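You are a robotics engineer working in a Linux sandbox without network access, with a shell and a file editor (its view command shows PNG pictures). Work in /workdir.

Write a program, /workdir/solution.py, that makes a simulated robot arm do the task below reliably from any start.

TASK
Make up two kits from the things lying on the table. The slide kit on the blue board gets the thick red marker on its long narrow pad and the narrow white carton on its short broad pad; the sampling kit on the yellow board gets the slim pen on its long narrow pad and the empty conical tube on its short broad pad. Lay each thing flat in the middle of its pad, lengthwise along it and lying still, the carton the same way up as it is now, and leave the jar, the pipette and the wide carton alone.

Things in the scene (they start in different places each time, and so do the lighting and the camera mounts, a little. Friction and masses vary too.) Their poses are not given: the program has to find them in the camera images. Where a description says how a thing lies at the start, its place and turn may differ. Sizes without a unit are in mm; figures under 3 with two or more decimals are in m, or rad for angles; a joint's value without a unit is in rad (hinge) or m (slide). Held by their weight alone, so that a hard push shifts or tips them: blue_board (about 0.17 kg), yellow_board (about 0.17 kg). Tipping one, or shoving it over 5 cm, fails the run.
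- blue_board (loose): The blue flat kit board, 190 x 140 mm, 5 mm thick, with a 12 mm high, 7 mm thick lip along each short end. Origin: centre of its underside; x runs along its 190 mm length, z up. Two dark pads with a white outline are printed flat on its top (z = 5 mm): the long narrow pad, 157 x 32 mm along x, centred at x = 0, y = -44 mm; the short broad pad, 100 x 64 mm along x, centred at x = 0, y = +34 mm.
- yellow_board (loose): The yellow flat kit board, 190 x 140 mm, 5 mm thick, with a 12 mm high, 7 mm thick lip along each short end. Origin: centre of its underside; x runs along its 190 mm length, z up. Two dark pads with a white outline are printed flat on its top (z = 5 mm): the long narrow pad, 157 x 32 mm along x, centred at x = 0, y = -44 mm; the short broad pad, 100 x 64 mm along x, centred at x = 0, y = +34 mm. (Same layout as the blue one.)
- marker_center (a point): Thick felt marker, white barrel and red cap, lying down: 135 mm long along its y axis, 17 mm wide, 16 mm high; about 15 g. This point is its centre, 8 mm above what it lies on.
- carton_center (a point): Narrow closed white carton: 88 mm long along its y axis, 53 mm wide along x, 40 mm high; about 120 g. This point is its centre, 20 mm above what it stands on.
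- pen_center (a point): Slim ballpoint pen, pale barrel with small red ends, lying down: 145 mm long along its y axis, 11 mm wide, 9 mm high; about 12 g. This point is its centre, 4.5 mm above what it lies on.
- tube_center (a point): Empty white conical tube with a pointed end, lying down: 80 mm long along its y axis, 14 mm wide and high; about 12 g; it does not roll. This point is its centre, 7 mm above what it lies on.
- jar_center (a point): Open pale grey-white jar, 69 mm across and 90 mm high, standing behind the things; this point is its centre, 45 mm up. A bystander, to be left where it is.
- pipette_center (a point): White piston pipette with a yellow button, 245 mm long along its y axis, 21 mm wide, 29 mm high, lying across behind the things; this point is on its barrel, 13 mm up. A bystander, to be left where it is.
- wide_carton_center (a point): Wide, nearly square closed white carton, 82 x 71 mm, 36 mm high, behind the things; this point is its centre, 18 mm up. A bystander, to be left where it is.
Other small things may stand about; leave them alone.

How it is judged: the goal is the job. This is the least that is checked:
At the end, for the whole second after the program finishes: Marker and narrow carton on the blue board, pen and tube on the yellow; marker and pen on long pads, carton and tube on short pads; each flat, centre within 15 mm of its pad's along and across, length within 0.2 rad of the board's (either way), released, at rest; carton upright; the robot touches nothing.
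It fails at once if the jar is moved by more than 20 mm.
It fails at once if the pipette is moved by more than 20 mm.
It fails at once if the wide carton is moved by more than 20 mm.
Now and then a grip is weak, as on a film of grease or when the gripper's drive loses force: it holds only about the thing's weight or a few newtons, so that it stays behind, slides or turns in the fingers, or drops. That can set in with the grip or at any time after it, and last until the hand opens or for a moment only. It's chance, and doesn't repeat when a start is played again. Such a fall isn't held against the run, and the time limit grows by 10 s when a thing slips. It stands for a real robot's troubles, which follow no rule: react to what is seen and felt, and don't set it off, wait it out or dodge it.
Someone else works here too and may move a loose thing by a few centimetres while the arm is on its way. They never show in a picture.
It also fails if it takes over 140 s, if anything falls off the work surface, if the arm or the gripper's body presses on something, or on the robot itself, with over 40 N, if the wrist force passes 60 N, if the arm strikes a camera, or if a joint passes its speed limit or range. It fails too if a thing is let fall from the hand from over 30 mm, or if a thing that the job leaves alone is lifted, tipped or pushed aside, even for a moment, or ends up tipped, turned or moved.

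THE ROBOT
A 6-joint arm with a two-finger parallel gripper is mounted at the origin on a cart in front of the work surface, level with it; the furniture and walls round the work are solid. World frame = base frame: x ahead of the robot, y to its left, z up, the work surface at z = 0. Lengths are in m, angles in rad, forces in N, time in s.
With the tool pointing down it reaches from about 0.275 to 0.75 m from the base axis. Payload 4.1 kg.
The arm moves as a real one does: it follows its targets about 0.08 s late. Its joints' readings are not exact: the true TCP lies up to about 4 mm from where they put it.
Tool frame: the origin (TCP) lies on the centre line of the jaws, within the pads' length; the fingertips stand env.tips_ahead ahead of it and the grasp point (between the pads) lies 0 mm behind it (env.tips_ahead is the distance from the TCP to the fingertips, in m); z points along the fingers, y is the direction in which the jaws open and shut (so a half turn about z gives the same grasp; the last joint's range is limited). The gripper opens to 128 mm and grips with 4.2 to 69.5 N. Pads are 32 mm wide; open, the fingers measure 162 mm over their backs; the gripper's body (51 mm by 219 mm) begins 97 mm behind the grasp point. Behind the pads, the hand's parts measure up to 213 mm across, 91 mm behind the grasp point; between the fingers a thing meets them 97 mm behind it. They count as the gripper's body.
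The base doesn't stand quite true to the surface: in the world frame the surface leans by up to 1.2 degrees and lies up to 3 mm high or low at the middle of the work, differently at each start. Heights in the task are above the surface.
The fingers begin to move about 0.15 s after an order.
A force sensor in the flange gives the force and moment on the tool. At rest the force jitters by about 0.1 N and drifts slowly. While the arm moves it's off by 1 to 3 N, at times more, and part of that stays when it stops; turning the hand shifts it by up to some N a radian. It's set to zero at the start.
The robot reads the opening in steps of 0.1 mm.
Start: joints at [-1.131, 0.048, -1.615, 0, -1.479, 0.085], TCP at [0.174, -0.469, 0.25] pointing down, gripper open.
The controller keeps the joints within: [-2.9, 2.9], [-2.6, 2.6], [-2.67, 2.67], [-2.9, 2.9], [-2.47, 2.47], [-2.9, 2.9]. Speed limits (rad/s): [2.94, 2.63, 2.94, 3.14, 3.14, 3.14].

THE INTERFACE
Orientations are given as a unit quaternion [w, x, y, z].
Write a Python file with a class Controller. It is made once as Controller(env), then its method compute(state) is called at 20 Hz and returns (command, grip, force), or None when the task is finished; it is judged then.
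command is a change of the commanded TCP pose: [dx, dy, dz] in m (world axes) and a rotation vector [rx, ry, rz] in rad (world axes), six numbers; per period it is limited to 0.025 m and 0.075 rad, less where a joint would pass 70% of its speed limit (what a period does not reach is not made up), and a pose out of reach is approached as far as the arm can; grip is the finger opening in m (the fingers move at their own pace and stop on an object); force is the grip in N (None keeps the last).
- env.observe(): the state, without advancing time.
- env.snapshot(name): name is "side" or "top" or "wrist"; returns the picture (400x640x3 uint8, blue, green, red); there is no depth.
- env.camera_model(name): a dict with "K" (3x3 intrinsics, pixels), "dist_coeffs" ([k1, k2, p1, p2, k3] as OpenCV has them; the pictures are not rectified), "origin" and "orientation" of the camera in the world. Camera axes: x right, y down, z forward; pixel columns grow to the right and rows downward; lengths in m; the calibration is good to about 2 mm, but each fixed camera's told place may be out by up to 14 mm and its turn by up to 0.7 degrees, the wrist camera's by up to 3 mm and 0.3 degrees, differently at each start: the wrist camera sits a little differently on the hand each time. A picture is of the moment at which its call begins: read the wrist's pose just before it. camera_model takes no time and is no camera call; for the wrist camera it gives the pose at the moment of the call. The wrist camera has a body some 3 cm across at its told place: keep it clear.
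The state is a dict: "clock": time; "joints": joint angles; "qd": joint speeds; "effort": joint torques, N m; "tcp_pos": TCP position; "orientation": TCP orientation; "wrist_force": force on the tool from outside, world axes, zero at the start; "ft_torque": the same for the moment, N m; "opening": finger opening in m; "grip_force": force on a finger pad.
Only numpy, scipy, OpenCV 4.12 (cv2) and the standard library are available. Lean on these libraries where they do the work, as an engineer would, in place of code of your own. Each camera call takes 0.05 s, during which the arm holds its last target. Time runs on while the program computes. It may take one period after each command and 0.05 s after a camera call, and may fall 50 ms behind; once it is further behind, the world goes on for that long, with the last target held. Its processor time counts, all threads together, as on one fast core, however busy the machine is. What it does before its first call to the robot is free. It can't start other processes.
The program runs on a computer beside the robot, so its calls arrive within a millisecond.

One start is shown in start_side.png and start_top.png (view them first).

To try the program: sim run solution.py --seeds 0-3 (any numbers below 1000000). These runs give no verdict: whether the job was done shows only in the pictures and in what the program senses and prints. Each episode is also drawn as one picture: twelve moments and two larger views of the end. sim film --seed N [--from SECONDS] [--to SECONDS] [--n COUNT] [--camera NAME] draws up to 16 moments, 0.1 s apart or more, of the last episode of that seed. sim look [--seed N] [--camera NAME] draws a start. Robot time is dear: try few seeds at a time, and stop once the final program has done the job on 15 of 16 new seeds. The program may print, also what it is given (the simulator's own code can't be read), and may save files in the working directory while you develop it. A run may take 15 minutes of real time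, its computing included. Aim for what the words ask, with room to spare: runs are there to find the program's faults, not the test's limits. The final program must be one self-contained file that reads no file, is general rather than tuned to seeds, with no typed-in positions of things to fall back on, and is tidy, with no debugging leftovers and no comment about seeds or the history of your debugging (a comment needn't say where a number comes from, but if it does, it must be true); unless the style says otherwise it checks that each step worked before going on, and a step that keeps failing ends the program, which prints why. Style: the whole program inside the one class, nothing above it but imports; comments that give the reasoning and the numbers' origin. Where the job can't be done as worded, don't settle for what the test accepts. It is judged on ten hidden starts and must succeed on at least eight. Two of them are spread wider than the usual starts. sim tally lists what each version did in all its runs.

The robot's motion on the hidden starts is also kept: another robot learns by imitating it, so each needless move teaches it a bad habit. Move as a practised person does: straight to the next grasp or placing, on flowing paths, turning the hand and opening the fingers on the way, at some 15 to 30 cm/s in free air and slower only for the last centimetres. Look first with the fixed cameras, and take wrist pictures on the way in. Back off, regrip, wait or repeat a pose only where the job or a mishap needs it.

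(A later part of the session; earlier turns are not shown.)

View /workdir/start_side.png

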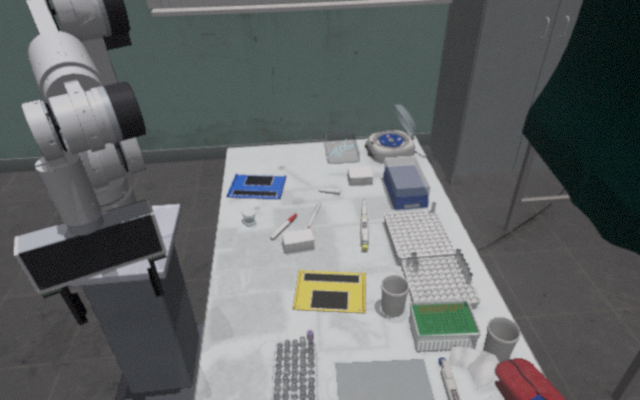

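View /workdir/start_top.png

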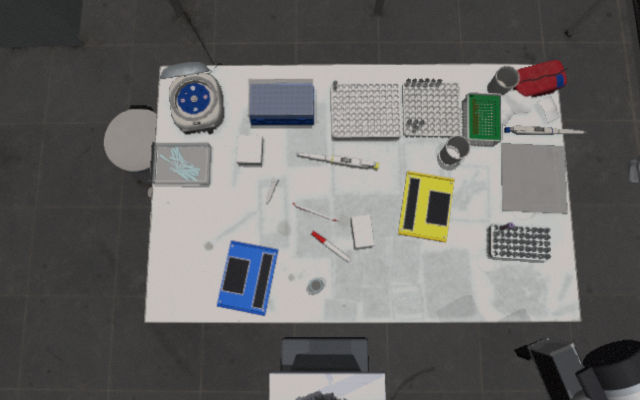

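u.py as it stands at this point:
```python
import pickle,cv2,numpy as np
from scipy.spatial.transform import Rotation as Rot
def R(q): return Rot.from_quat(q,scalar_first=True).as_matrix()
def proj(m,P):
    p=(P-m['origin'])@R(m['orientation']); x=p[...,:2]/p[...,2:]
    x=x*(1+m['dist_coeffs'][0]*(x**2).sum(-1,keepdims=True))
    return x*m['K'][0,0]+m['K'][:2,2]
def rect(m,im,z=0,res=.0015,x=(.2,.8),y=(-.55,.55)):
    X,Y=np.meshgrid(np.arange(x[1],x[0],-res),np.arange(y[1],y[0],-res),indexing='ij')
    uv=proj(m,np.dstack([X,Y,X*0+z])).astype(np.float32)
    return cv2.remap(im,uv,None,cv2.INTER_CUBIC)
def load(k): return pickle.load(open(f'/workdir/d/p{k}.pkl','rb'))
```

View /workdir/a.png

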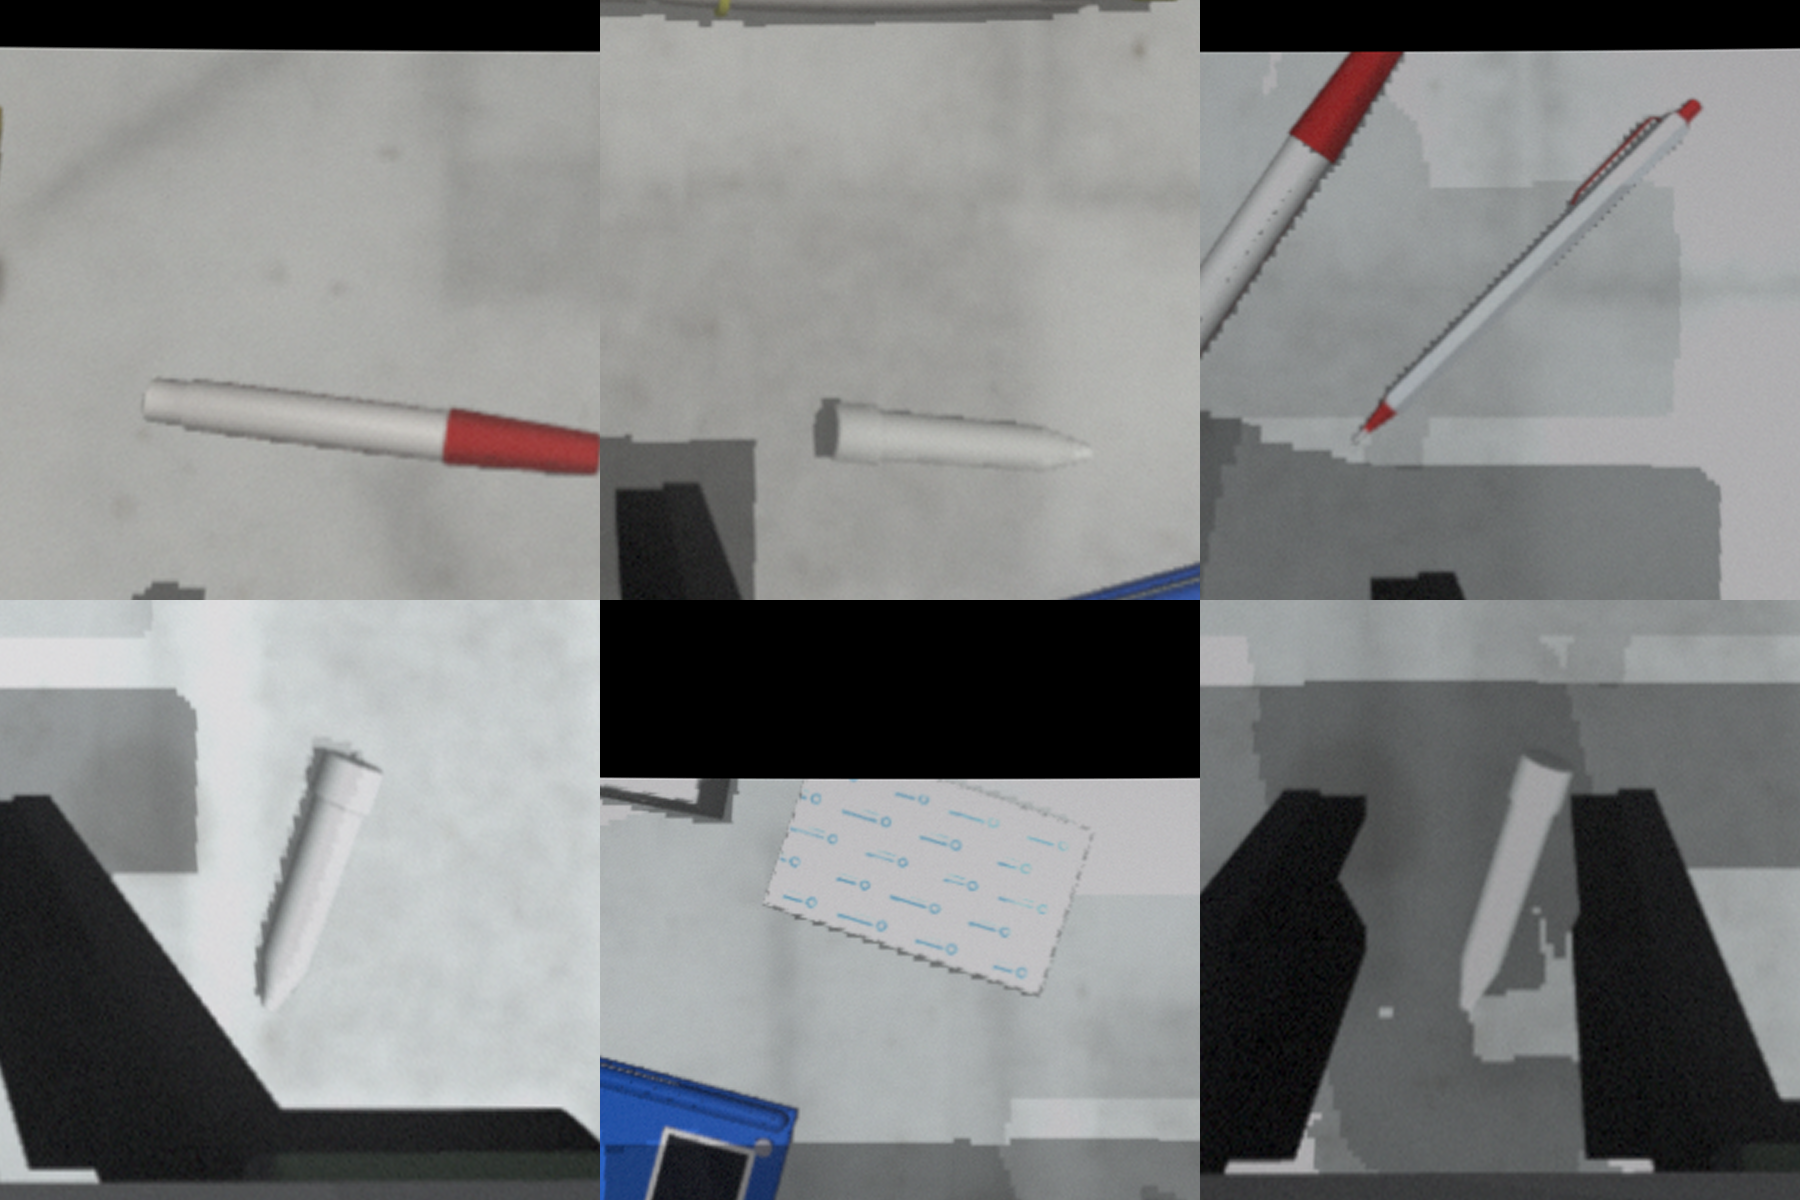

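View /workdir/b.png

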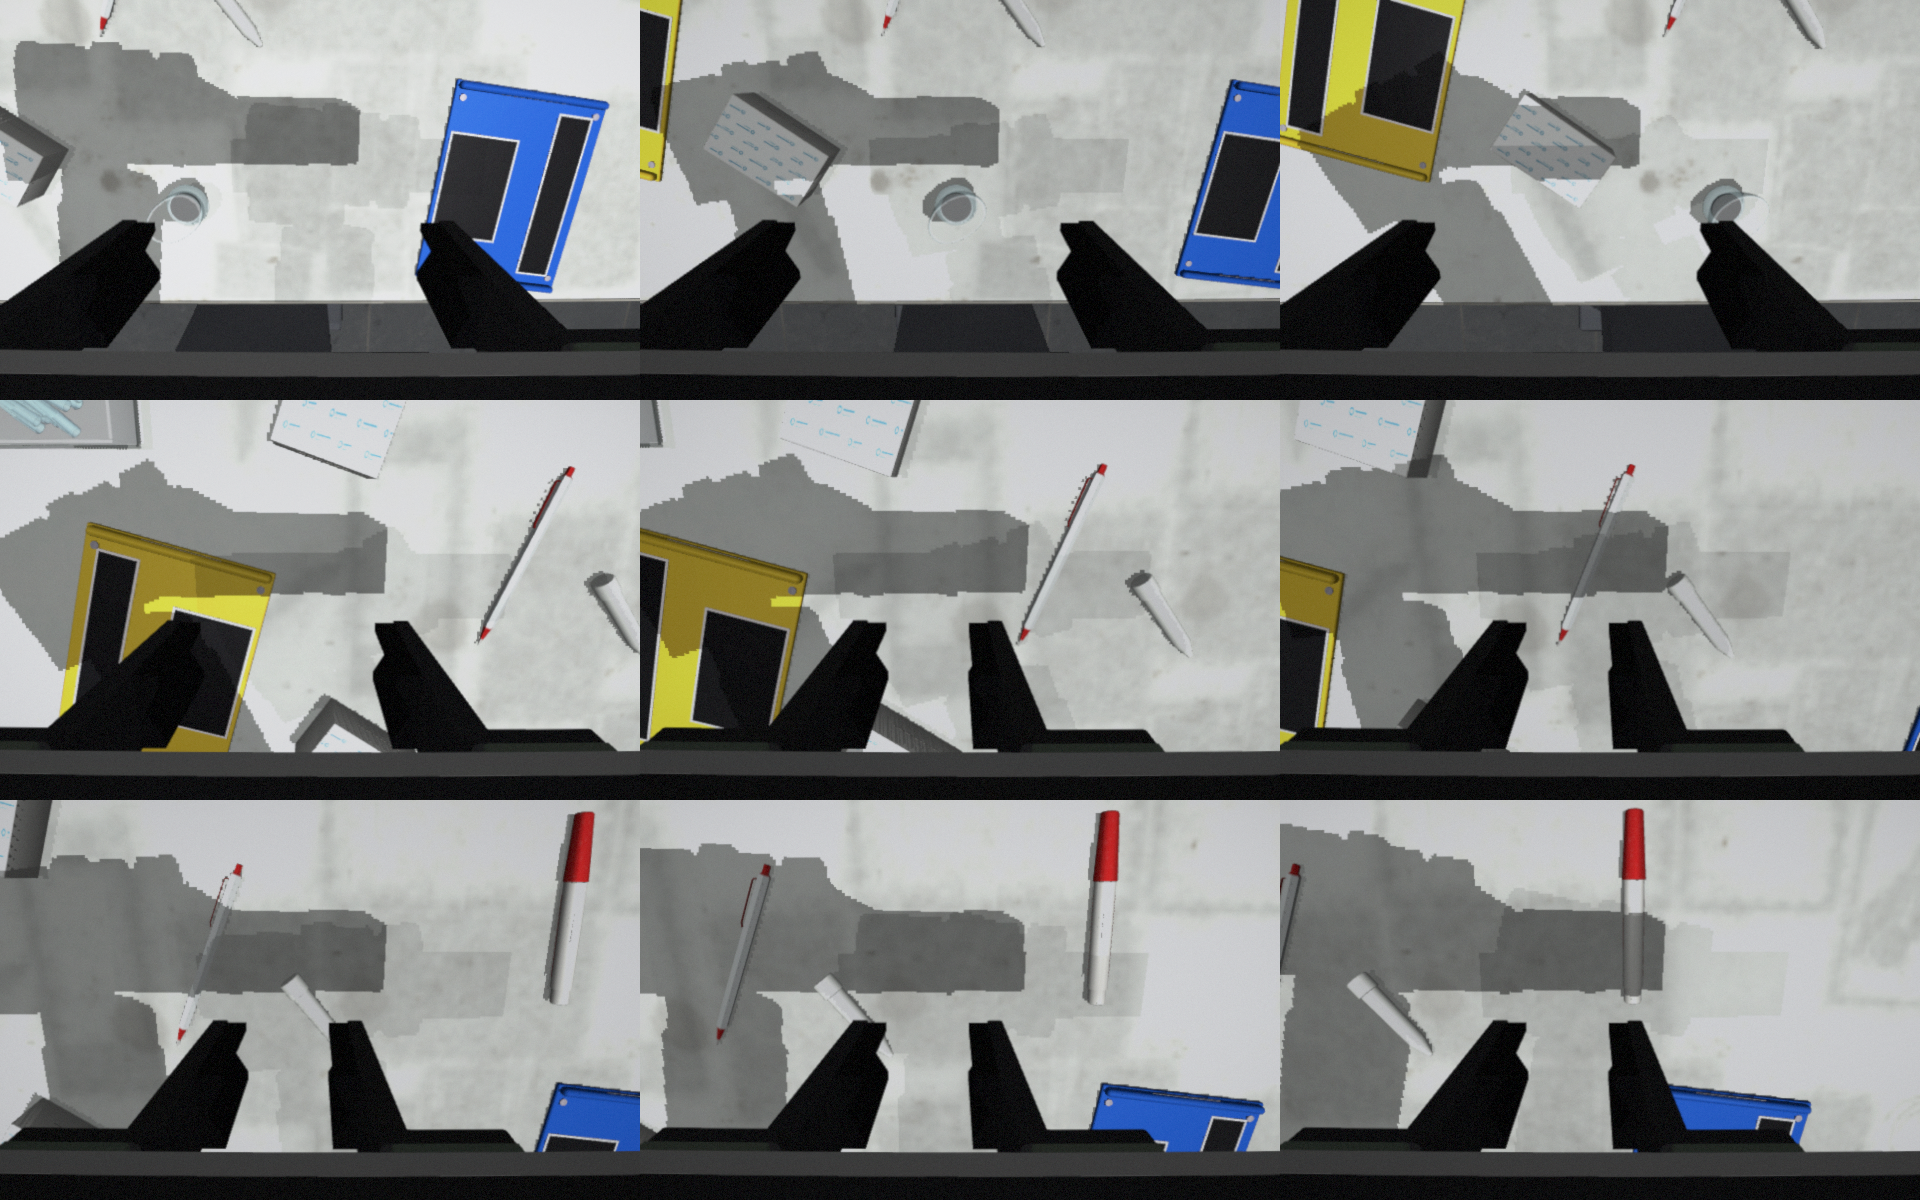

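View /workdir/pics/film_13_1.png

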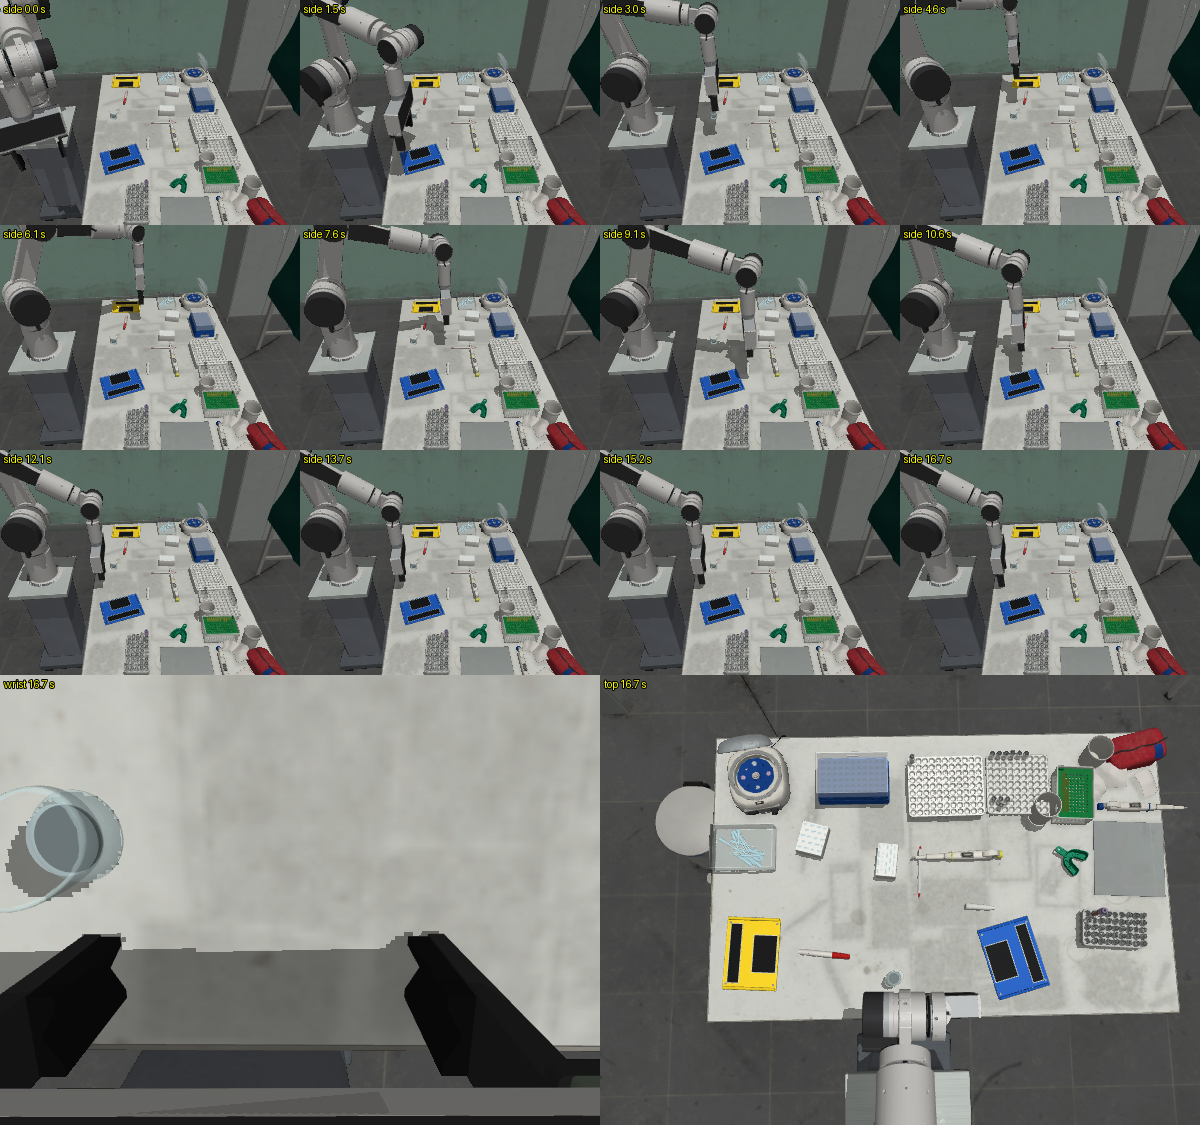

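```bash
cd /workdir; cat > per.py <<'E'
from types import SimpleNamespace

import cv2
import numpy as np
from scipy.optimize import least_squares
from scipy.spatial.transform import Rotation


class Controller:
    # Length, width and height from the task. A pose is [x, y, yaw of the length].
    SIZE = {"marker": (.135, .017, .016), "carton": (.088, .053, .040),
            "pen": (.145, .011, .009), "tube": (.080, .014, .014),
            "blue": (.190, .140, .012), "yellow": (.190, .140, .012),
            "jar": (.069, .069, .090), "pipette": (.245, .021, .029),
            "wide carton": (.082, .071, .036)}
    BOARDS = ("blue", "yellow")
    BOARD_TOP = .005
    LONG_PAD, SHORT_PAD = (.157, .032, -.044), (.100, .064, .034)  # length, width, y
    # Where the fixed cameras are searched: the table within the arm's reach and the
    # row of bystanders behind it, as centre, half extents and the cell of its maps.
    AREA, AREA_HALF, CELL = np.array([.56, 0.]), np.array([.30, .56]), .0025

    # ------------------------------------------------------------------ geometry

    @staticmethod
    def turn(yaw):
        return np.array([[np.cos(yaw), -np.sin(yaw)], [np.sin(yaw), np.cos(yaw)]])

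    @staticmethod
    def wrap(angle, period=np.pi):
        return (angle + period / 2) % period - period / 2

    def to_world(self, pose, points):
        return np.asarray(points) @ self.turn(pose[2]).T + pose[:2]

    def corners(self, pose, length, width):
        return self.to_world(pose, np.array([[1, 1], [1, -1], [-1, -1], [-1, 1]]) * [length / 2, width / 2])

    def outline(self, kind, pose, margin=0.):
        return self.corners(pose, *(np.array(self.SIZE[kind][:2]) + 2 * margin))

    def cells(self, points):
        """Column and row of world points in the maps of the work area."""
        return (points - self.AREA + self.AREA_HALF) / self.CELL

    def area_map(self, polygons=()):
        """A map of the work area that is 1 inside the polygons."""
        grid = np.zeros((2 * self.AREA_HALF[::-1] / self.CELL).round().astype(int), np.uint8)
        for polygon in polygons:
            cv2.fillConvexPoly(grid, self.cells(polygon).round().astype(np.int32), 1)
        return grid

    # ------------------------------------------------------------------ pictures

    @staticmethod
    def project(view, points):
        p = (points - view.origin) @ view.R @ view.K.T
        return p[..., :2] / p[..., 2:]

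    def make_view(self, name, model, picture):
        """Undistort a picture and split it into the cues that the templates use."""
        if name not in self.undistort:
            self.undistort[name] = cv2.initUndistortRectifyMap(
                model["K"], model["dist_coeffs"], None, model["K"], picture.shape[1::-1], cv2.CV_32FC1)
        image = cv2.remap(picture.astype(np.float32), *self.undistort[name], cv2.INTER_CUBIC,
                          borderMode=cv2.BORDER_REPLICATE)
        if name == "wrist":
            image = cv2.GaussianBlur(image, (3, 3), .7)
        # The light is tinted: balance it on the bright grey pixels, which are the table.
        some = image[::8, ::8].reshape(-1, 3)
        grey = some[some.min(1) > .7 * some.max(1)]
        white = np.median(grey[grey[:, 1] >= np.median(grey[:, 1])], axis=0) if len(grey) else np.ones(3)
        b, g, r = (np.maximum(c, 0) * np.float32(white.mean() / w) for c, w in zip(cv2.split(image), white))
        # Ratios and logarithms, so that a cue is the same in light and in shadow.
        total = b + g + r + 40
        cues = {"light": np.log(total), "red": (r - g - np.maximum(g - b, 0)) / total,
                "blue": (b - r) / total, "yellow": (np.minimum(r, g) - b) / total}
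        return SimpleNamespace(
            wrist=name == "wrist", K=model["K"], origin=np.array(model["origin"]), cues=cues,
            R=Rotation.from_quat(model["orientation"], scalar_first=True).as_matrix(),
            seen=np.ones(picture.shape[:2], np.float32))

    def rectify(self, view, layer, frame, z):
        """Resample a layer of a view onto a level plane; frame maps its pixels to x, y."""
        affine, shape = frame
        rays = np.vstack([affine, [0, 0, z]]) - np.outer(view.origin, [0, 0, 1])
        return cv2.warpPerspective(layer, view.K @ view.R.T @ rays, shape,
                                   flags=cv2.INTER_LINEAR | cv2.WARP_INVERSE_MAP,
                                   borderMode=cv2.BORDER_CONSTANT if layer is view.seen else cv2.BORDER_REPLICATE)

    # ------------------------------------------------------------------ templates

    def template(self, kind, view, frame, table, step, margin):
        """Score every place in a rectified patch as the centre of `kind` lying along its rows.

        Lengths here are in mm. Returns one map per way round that the thing can lie."""
        length, width, height = (1000 * s for s in self.SIZE[kind])
        a, b = length / 2, width / 2
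        z = table + (self.BOARD_TOP if kind in self.BOARDS else
                     self.SIZE[kind][2] if "carton" in kind or kind == "jar" else self.SIZE[kind][2] / 2)
        cols, rows = np.array(frame[1]) - 2 * margin
        blur = 1.2 if view.wrist else 2.5  # about how wide an edge is in this camera

        def px(mm):
            return int(round(mm / step))

        def odd(mm):
            return 2 * px(mm / 2) + 1

        def cue(name):
            return self.rectify(view, view.cues[name], frame, z)

        def soft(x, half):
            """Saturate, so that a faint complete outline beats one strong edge."""
            x = np.maximum(x, 0)
            return x / (x + np.float32(half))

        def boxes(layer):
            """mean(u0, u1, v0, v1) of the layer over that box round every place."""
            table_sum = cv2.integral(layer * seen, sdepth=cv2.CV_32F)

            def mean(u0, u1, v0, v1):
                (u0, u1), (v0, v1) = sorted((px(u0), px(u1))), sorted((px(v0), px(v1)))
                u0, u1, v0, v1 = u0 + margin[0], u1 + margin[0] + 1, v0 + margin[1], v1 + margin[1] + 1
                return (table_sum[v1:v1 + rows, u1:u1 + cols] - table_sum[v0:v0 + rows, u1:u1 + cols]
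                        - table_sum[v1:v1 + rows, u0:u0 + cols] + table_sum[v0:v0 + rows, u0:u0 + cols]
                        ) / ((u1 - u0) * (v1 - v0))
            return mean

        def slope(light, axis, run):
            """Change of brightness across edges `run` long; axis 0 is across the thing."""
            line = cv2.blur(light, (odd(run), 1) if axis == 0 else (1, odd(run)))
            d = max(px(blur), 1)
            return np.roll(line, -d, axis) - np.roll(line, d, axis)

        def ridge(light, radius):
            """A white rod is brighter in the middle than at both rims, under any lamp."""
            line = cv2.blur(light, (odd(10), 1))
            core = cv2.dilate(line, np.ones((odd(radius * .8), 1), np.uint8))
            rim = cv2.erode(line, np.ones((odd(2 * blur + 2), 1), np.uint8))
            d = px(radius + blur / 2)
            left, right = (soft(core - np.roll(rim, s, 0) - .01, .08) for s in (d, -d))
            centred = soft(line - np.minimum(np.roll(rim, d, 0), np.roll(rim, -d, 0)), .02)
            return np.sqrt(left * right) * centred

        seen = np.float32(1)
        if view.wrist:
            seen = self.rectify(view, view.seen, frame, z)

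        if kind in self.BOARDS:
            colour = boxes(np.clip(cue(kind) / .06 - 1.5, -1, 1))
            pads = [colour(-500 * l, 500 * l, 1000 * (s * y - w / 2), 1000 * (s * y + w / 2)) * l * w * 1e6
                    for s in (1, -1) for l, w, y in (self.LONG_PAD, self.SHORT_PAD)]
            whole = 2 * colour(-a, a, -b, b) * length * width
            whole -= colour(-a - 8, a + 8, -b - 8, b + 8) * (length + 16) * (width + 16)
            return [(whole - 2 * (pads[i] + pads[i + 1])) / ((length + 16) * (width + 16)) for i in (0, 2)]

        light = cue("light")
        if "carton" in kind:
            # The lid's four edges, best where the inside is the brighter, round a plain face.
            score = 0
            for axis in (0, 1):
                g = slope(light, axis, 14)
                up, down = soft(g, .05), soft(-g, .05)
                for s, inward, outward in ((-1, up, down), (1, down, up)):
                    edge = boxes(inward + .5 * outward)
                    score += (edge(-a + 4, a - 4, s * b, s * b) if axis == 0 else
                              edge(s * a, s * a, -b + 4, b - 4)) / 4
                if not view.wrist:
                    score -= .4 * boxes(up + down)(-a + 7, a - 7, -b + 7, b - 7)
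            if view.wrist:
                # From near, the cyan print shows even where lid and table are equally white.
                cyan = cue("blue")
                dots = cyan - cv2.morphologyEx(cyan, cv2.MORPH_OPEN, np.ones((odd(7), odd(7)), np.uint8))
                dots = boxes(np.clip(dots / .012 - 1, 0, 1) * (cyan < .2))
                inside = dots(-a, a, -b, b)
                around = dots(-a - 12, a + 12, -b - 12, b + 12) * (length + 24) * (width + 24) / (length * width)
                score += .5 * np.minimum((2 * inside - around) / .08, 1.5).clip(-.5)
            return [score]

        if kind == "jar":
            # Its rim is a thin bright ring over the dark walls.
            rim = soft(light - cv2.morphologyEx(light, cv2.MORPH_OPEN, np.ones((odd(12), odd(12)), np.uint8)), .1)
            ring = cv2.circle(np.zeros((odd(80), odd(80)), np.float32), (px(40), px(40)), px(a - 1), 1.)
            edges = soft(cv2.morphologyEx(light, cv2.MORPH_GRADIENT, np.ones((3, 3), np.uint8)), .15)
            dark = soft(np.float32(np.median(light)) - light, .2)
            return [boxes(cv2.filter2D(rim + edges, -1, ring / ring.sum()))(0, 0, 0, 0) / 2
                    + boxes(dark)(-25, 25, -25, 25) / 2]

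        rod = boxes(ridge(light, {"pen": 4.5, "pipette": 8}.get(kind, b)))
        if kind == "pipette":
            button = boxes(soft(cue("yellow") - .03, .05))
            return [.5 * rod(-a, a, -2, 2) + .5 * (button(s * (a - 10), s * a, -6, 6)
                    - button(s * (a - 50), s * (a - 25), -12, 12) - button(s * (a + 8), s * (a + 14), -12, 12))
                    for s in (1, -1)]
        if kind == "marker":
            # The cap is the last 47 mm.
            red = boxes(np.clip(cue("red") / .2, 0, 1))
            return [.6 * (red(s * (a - 47), s * a, -6, 6) - .5 * red(s * (a - 60), s * (a - 50), -8, 8)
                          - .5 * red(s * (a + 3), s * (a + 12), -8, 8) - .5 * red(s * (a - 47), s * a, 10, 14)
                          - .5 * red(s * (a - 47), s * a, -14, -10))
                    + .4 * rod(-s * a, s * (a - 52), -1, 1) for s in (1, -1)]
        if kind == "pen":
            # The button is 69 mm from the centre one way, the cone 62 mm the other way.
            tint = cue("red")
            tint -= cv2.morphologyEx(tint, cv2.MORPH_OPEN, np.ones((odd(12), odd(12)), np.uint8))
            red = boxes(soft(tint - .012, .05 if view.wrist else .015))
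            ends = [(red(s * 66, s * 72, -2, 2), red(-s * 66, -s * 58, -2, 2)) for s in (1, -1)]
            barrel = .35 * rod(-54, 54, -1, 1) - .5 * red(-50, 20, -3, 3)
            return [barrel + .2 * (p + q) + .25 * np.minimum(p, q) for p, q in ends]
        # The tube: a rod that stops at both ends, one of them square and one a 16 mm cone.
        end = boxes(soft(np.abs(slope(light, 1, 10)), .08))
        sides = boxes(soft(np.abs(slope(light, 0, 10)), .08))
        beyond = np.maximum(rod(a + 6, a + 22, -2, 2), rod(-a - 22, -a - 6, -2, 2))
        scores = []
        for s in (1, -1):
            halves = rod(s * a, s * 8, -1, 1), rod(s * 8, -s * (a - 14), -1, 1)
            rims = sides(s * a, -s * (a - 16), b, b) + sides(s * a, -s * (a - 16), -b, -b)
            scores.append(.25 * sum(halves) + .2 * np.minimum(*halves) + .12 * rims + .12 * end(s * a, s * a, -3, 3)
                          + .1 * rod(-s * (a - 14), -s * (a - 4), -1, 1) - .35 * beyond)
        return scores

    def sweep(self, kind, views, centre, half, yaws, step, table=0., allowed=None):
        """The best score and pose of `kind` over the yaws and a window, all views together."""
        margin = np.ceil((np.array(self.SIZE[kind][:2]) / 2 + [.026, .018]) / step).astype(int)
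        best = -np.inf, None
        for yaw in yaws:
            axes = self.turn(yaw)
            reach = np.ceil((np.abs(axes.T) @ half if np.ndim(half) else np.full(2, half)) / step).astype(int)
            affine = np.column_stack([axes * step, centre - axes @ (reach + margin) * step])
            frame = affine, tuple(2 * (reach + margin) + 1)
            scores = np.mean([self.template(kind, v, frame, table, 1000 * step, margin) for v in views], axis=0)
            corner = centre - axes @ reach * step
            if allowed is not None:
                scores -= 9 * (cv2.warpAffine(allowed, np.column_stack([axes * step / self.CELL, self.cells(corner)]),
                                              tuple(2 * reach + 1), flags=cv2.WARP_INVERSE_MAP) == 0)
            way, row, col = np.unravel_index(scores.argmax(), scores.shape)
            if scores[way, row, col] > best[0]:
                best = float(scores[way, row, col]), np.r_[corner + axes @ [col, row] * step, yaw + np.pi * way]
        return best

    def locate(self, kind, views, centre, half, yaw=0., spread=np.pi / 2, table=0., allowed=None):
        """Coarse then fine search. A coarse turn moves the thing's ends by about 6 mm."""
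        near = views[0].wrist
        board = kind in self.BOARDS
        turn = .2 if board else min(.012 / self.SIZE[kind][0], .15)
        count = 0 if kind == "jar" else int(np.ceil(spread / turn))
        step = .005 if board else .002 if near else .0025
        _, pose = self.sweep(kind, views, centre, half, yaw + np.linspace(-spread, spread, 2 * count + 1),
                             step, table, allowed)
        return self.sweep(kind, views, pose[:2], .007, pose[2] + turn * np.linspace(-.6, .6, 7),
                          .002 if board else .001 if near else .0015, table)

    def peak(self, view, cue, size, allowed):
        """Where a square of the given size holds the most of a colour."""
        frame = np.column_stack([np.eye(2) * self.CELL, self.AREA - self.AREA_HALF]), allowed.shape[::-1]
        colour = np.clip(self.rectify(view, view.cues[cue], frame, 0.) / .15, 0, 1) * allowed
        row, col = np.unravel_index(cv2.blur(colour, (int(size / self.CELL),) * 2).argmax(), colour.shape)
        return frame[0] @ [col, row, 1]

    def register(self, side, boards):
        """Shift and turn the side camera so that it sees the boards where the top one does."""
        points, pixels = [], []
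        for kind, pose in boards.items():
            _, there = self.locate(kind, [side], pose[:2], .06, pose[2], .1)
            there[2] = pose[2] + self.wrap(there[2] - pose[2])
            points += [np.c_[self.corners(pose, .1, .1), np.full(4, self.BOARD_TOP)]]
            pixels += [self.project(side, np.c_[self.corners(there, .1, .1), np.full(4, self.BOARD_TOP)])]
        origin, turned = side.origin, side.R

        def misfit(p):
            side.origin, side.R = origin + p[:3], Rotation.from_rotvec(p[3:]).as_matrix() @ turned
            return np.r_[(self.project(side, np.vstack(points)) - np.vstack(pixels)).ravel(), p / .015]
        misfit(least_squares(misfit, np.zeros(6), x_scale=.01).x)

    def survey(self, top, side):
        """Find everything in the fixed cameras, the plainest first; each hides its place from the rest."""
        rows, cols = self.area_map().shape
        x, y = np.meshgrid(*(np.arange(n) * self.CELL for n in (cols, rows))) + (self.AREA - self.AREA_HALF)[:, None, None]
        reachable = (np.hypot(x, y) < .80).astype(np.uint8)
        found, scores = {}, {}

        def free(margin):
            return 1 - self.area_map(self.outline(k, p, margin) for k, p in found.items())

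        for kind in self.BOARDS:
            scores[kind], found[kind] = self.locate(kind, [top], self.peak(top, kind, .16, reachable), .05)
        self.register(side, found)
        both = [top, side]
        scores["marker"], found["marker"] = self.locate("marker", both, self.peak(top, "red", .02, reachable * free(.005)), .06)
        scores["pipette"], found["pipette"] = self.locate("pipette", [top], self.peak(top, "yellow", .012, free(.015)), .13)
        for kind, views, where in (("jar", [top], 1), ("pen", both, reachable), ("carton", both, reachable),
                                   ("wide carton", both, 1), ("tube", both, reachable)):
            scores[kind], found[kind] = self.locate(kind, views, self.AREA, self.AREA_HALF, allowed=where * free(.012))
        return found, scores
E
cat > t1.py <<'E'
import sys,time
from u import *
from per import Controller
from multiprocessing import Pool
cv2.setNumThreads(1)
COL=dict(marker=(0,0,255),pen=(255,0,255),tube=(0,160,0),carton=(255,0,0),jar=(0,255,255),pipette=(255,255,0),blue=(0,0,0),yellow=(0,0,0));COL['wide carton']=(0,128,255)
def one(k):
    c=Controller.__new__(Controller); c.undistort={}
    d=load(k); t=time.process_time()
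    V=[c.make_view(n,d[n][0],d[n][1][0]) for n in('top','side')]
    f,s=c.survey(*V); t=time.process_time()-t
    im=rect(d['top'][0],d['top'][1][0],res=.0024,x=(.27,.87),y=(-.58,.58))
    for n,p in f.items():
        P=c.outline(n,p,.008); P=np.c_[(.58-P[:,1])/.0024,(.87-P[:,0])/.0024]
        cv2.polylines(im,[(P*16).astype(np.int32)],True,COL[n],1,cv2.LINE_AA,4)
    cv2.putText(im,str(k),(5,240),0,.6,(0,0,255),2)
    return im,f,f"{k} {t:.2f} "+' '.join(f'{n} {v:.2f}' for n,v in s.items())
if __name__=='__main__':
    r=Pool(4).map(one,range(40))
    for x in r: print(x[2])
    pickle.dump([x[1] for x in r],open('found.pkl','wb'))
    for j,nm in enumerate('ab'):
        ims=[x[0] for x in r[j*20:j*20+20]]
        cv2.imwrite(nm+'.png',np.vstack([np.hstack(ims[i*4:i*4+4]) for i in range(5)]))
E
export OMP_NUM_THREADS=1 OPENBLAS_NUM_THREADS=1; python3 t1.py
```

View /workdir/a.png

View /workdir/b.png

```text
0 2.50 blue 0.85 yellow 0.84 marker 0.53 pipette 0.55 jar 0.77 pen 0.48 carton 0.64 wide carton 0.54 tube 0.58
1 2.63 blue 0.83 yellow 0.80 marker 0.61 pipette 0.60 jar 0.78 pen 0.48 carton 0.55 wide carton 0.52 tube 0.61
2 2.88 blue 0.85 yellow 0.83 marker 0.68 pipette 0.62 jar 0.79 pen 0.50 carton 0.64 wide carton 0.61 tube 0.61
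3 2.68 blue 0.85 yellow 0.84 marker 0.57 pipette 0.57 jar 0.80 pen 0.51 carton 0.62 wide carton 0.58 tube 0.66
4 2.78 blue 0.78 yellow 0.81 marker 0.62 pipette 0.51 jar 0.88 pen 0.50 carton 0.49 wide carton 0.42 tube 0.65
5 2.74 blue 0.78 yellow 0.81 marker 0.70 pipette 0.49 jar 0.91 pen 0.44 carton 0.47 wide carton 0.45 tube 0.65
6 2.69 blue 0.83 yellow 0.84 marker 0.49 pipette 0.45 jar 0.79 pen 0.43 carton 0.55 wide carton 0.51 tube 0.66
7 2.66 blue 0.83 yellow 0.86 marker 0.54 pipette 0.54 jar 0.87 pen 0.55 carton 0.57 wide carton 0.48 tube 0.67
8 2.77 blue 0.81 yellow 0.85 marker 0.64 pipette 0.54 jar 0.86 pen 0.36 carton 0.50 wide carton 0.50 tube 0.63
9 2.73 blue 0.83 yellow 0.82 marker 0.56 pipette 0.54 jar 0.79 pen 0.54 carton 0.60 wide carton 0.52 tube 0.55
10 2.79 blue 0.85 yellow 0.81 marker 0.68 pipette 0.54 jar 0.81 pen 0.34 carton 0.66 wide carton 0.51 tube 0.69
11 2.71 blue 0.80 yellow 0.82 marker 0.57 pipette 0.53 jar 0.79 pen 0.61 carton 0.66 wide carton 0.56 tube 0.61
12 2.76 blue 0.85 yellow 0.81 marker 0.58 pipette 0.52 jar 0.86 pen 0.43 carton 0.66 wide carton 0.58 tube 0.60
13 2.39 blue 0.86 yellow 0.84 marker 0.66 pipette 0.53 jar 0.73 pen 0.39 carton 0.62 wide carton 0.56 tube 0.61
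14 2.75 blue 0.85 yellow 0.82 marker 0.67 pipette 0.56 jar 0.79 pen 0.52 carton 0.67 wide carton 0.55 tube 0.74
15 2.75 blue 0.84 yellow 0.83 marker 0.46 pipette 0.43 jar 0.85 pen 0.43 carton 0.62 wide carton 0.46 tube 0.59
16 2.47 blue 0.83 yellow 0.81 marker 0.65 pipette 0.43 jar 0.87 pen 0.51 carton 0.52 wide carton 0.54 tube 0.73
17 2.86 blue 0.84 yellow 0.79 marker 0.64 pipette 0.52 jar 0.76 pen 0.45 carton 0.67 wide carton 0.59 tube 0.59
18 3.01 blue 0.79 yellow 0.79 marker 0.61 pipette 0.56 jar 0.79 pen 0.50 carton 0.63 wide carton 0.55 tube 0.62
19 2.48 blue 0.81 yellow 0.81 marker 0.53 pipette 0.55 jar 0.86 pen 0.53 carton 0.55 wide carton 0.54 tube 0.61
20 2.64 blue 0.84 yellow 0.83 marker 0.58 pipette 0.58 jar 0.63 pen 0.62 carton 0.61 wide carton 0.52 tube 0.89
21 2.96 blue 0.85 yellow 0.86 marker 0.76 pipette 0.53 jar 0.86 pen 0.50 carton 0.61 wide carton 0.57 tube 0.62
22 2.51 blue 0.84 yellow 0.83 marker 0.63 pipette 0.52 jar 0.88 pen 0.54 carton 0.48 wide carton 0.55 tube 0.61
23 2.84 blue 0.81 yellow 0.83 marker 0.61 pipette 0.61 jar 0.62 pen 0.55 carton 0.66 wide carton 0.61 tube 0.67
24 2.65 blue 0.79 yellow 0.84 marker 0.61 pipette 0.47 jar 0.88 pen 0.46 carton 0.46 wide carton 0.50 tube 0.69
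25 2.67 blue 0.79 yellow 0.81 marker 0.69 pipette 0.58 jar 0.66 pen 0.48 carton 0.64 wide carton 0.56 tube 0.64
26 2.90 blue 0.81 yellow 0.81 marker 0.60 pipette 0.54 jar 0.81 pen 0.49 carton 0.66 wide carton 0.58 tube 0.64
27 2.86 blue 0.83 yellow 0.83 marker 0.61 pipette 0.53 jar 0.82 pen 0.46 carton 0.59 wide carton 0.51 tube 0.60
28 2.86 blue 0.84 yellow 0.83 marker 0.66 pipette 0.48 jar 0.80 pen 0.57 carton 0.56 wide carton 0.59 tube 0.64
29 2.81 blue 0.79 yellow 0.81 marker 0.60 pipette 0.54 jar 0.83 pen 0.55 carton 0.62 wide carton 0.51 tube 0.61
30 2.73 blue 0.78 yellow 0.83 marker 0.61 pipette 0.51 jar 0.81 pen 0.43 carton 0.59 wide carton 0.56 tube 0.59
31 2.62 blue 0.82 yellow 0.85 marker 0.62 pipette 0.54 jar 0.84 pen 0.53 carton 0.64 wide carton 0.55 tube 0.67
32 2.74 blue 0.83 yellow 0.84 marker 0.44 pipette 0.47 jar 0.91 pen 0.44 carton 0.45 wide carton 0.47 tube 0.68
33 2.79 blue 0.86 yellow 0.81 marker 0.70 pipette 0.51 jar 0.86 pen 0.50 carton 0.61 wide carton 0.53 tube 0.59
34 2.76 blue 0.79 yellow 0.82 marker 0.57 pipette 0.51 jar 0.77 pen 0.42 carton 0.69 wide carton 0.59 tube 0.59
35 2.83 blue 0.83 yellow 0.85 marker 0.64 pipette 0.55 jar 0.79 pen 0.37 carton 0.63 wide carton 0.49 tube 0.62
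36 3.06 blue 0.81 yellow 0.84 marker 0.65 pipette 0.50 jar 0.77 pen 0.39 carton 0.64 wide carton 0.54 tube 0.68
37 2.84 blue 0.85 yellow 0.81 marker 0.52 pipette 0.54 jar 0.84 pen 0.54 carton 0.67 wide carton 0.56 tube 0.63
38 2.75 blue 0.80 yellow 0.84 marker 0.59 pipette 0.53 jar 0.83 pen 0.42 carton 0.64 wide carton 0.44 tube 0.65
39 2.83 blue 0.83 yellow 0.83 marker 0.57 pipette 0.53 jar 0.82 pen 0.52 carton 0.57 wide carton 0.55 tube 0.62
```

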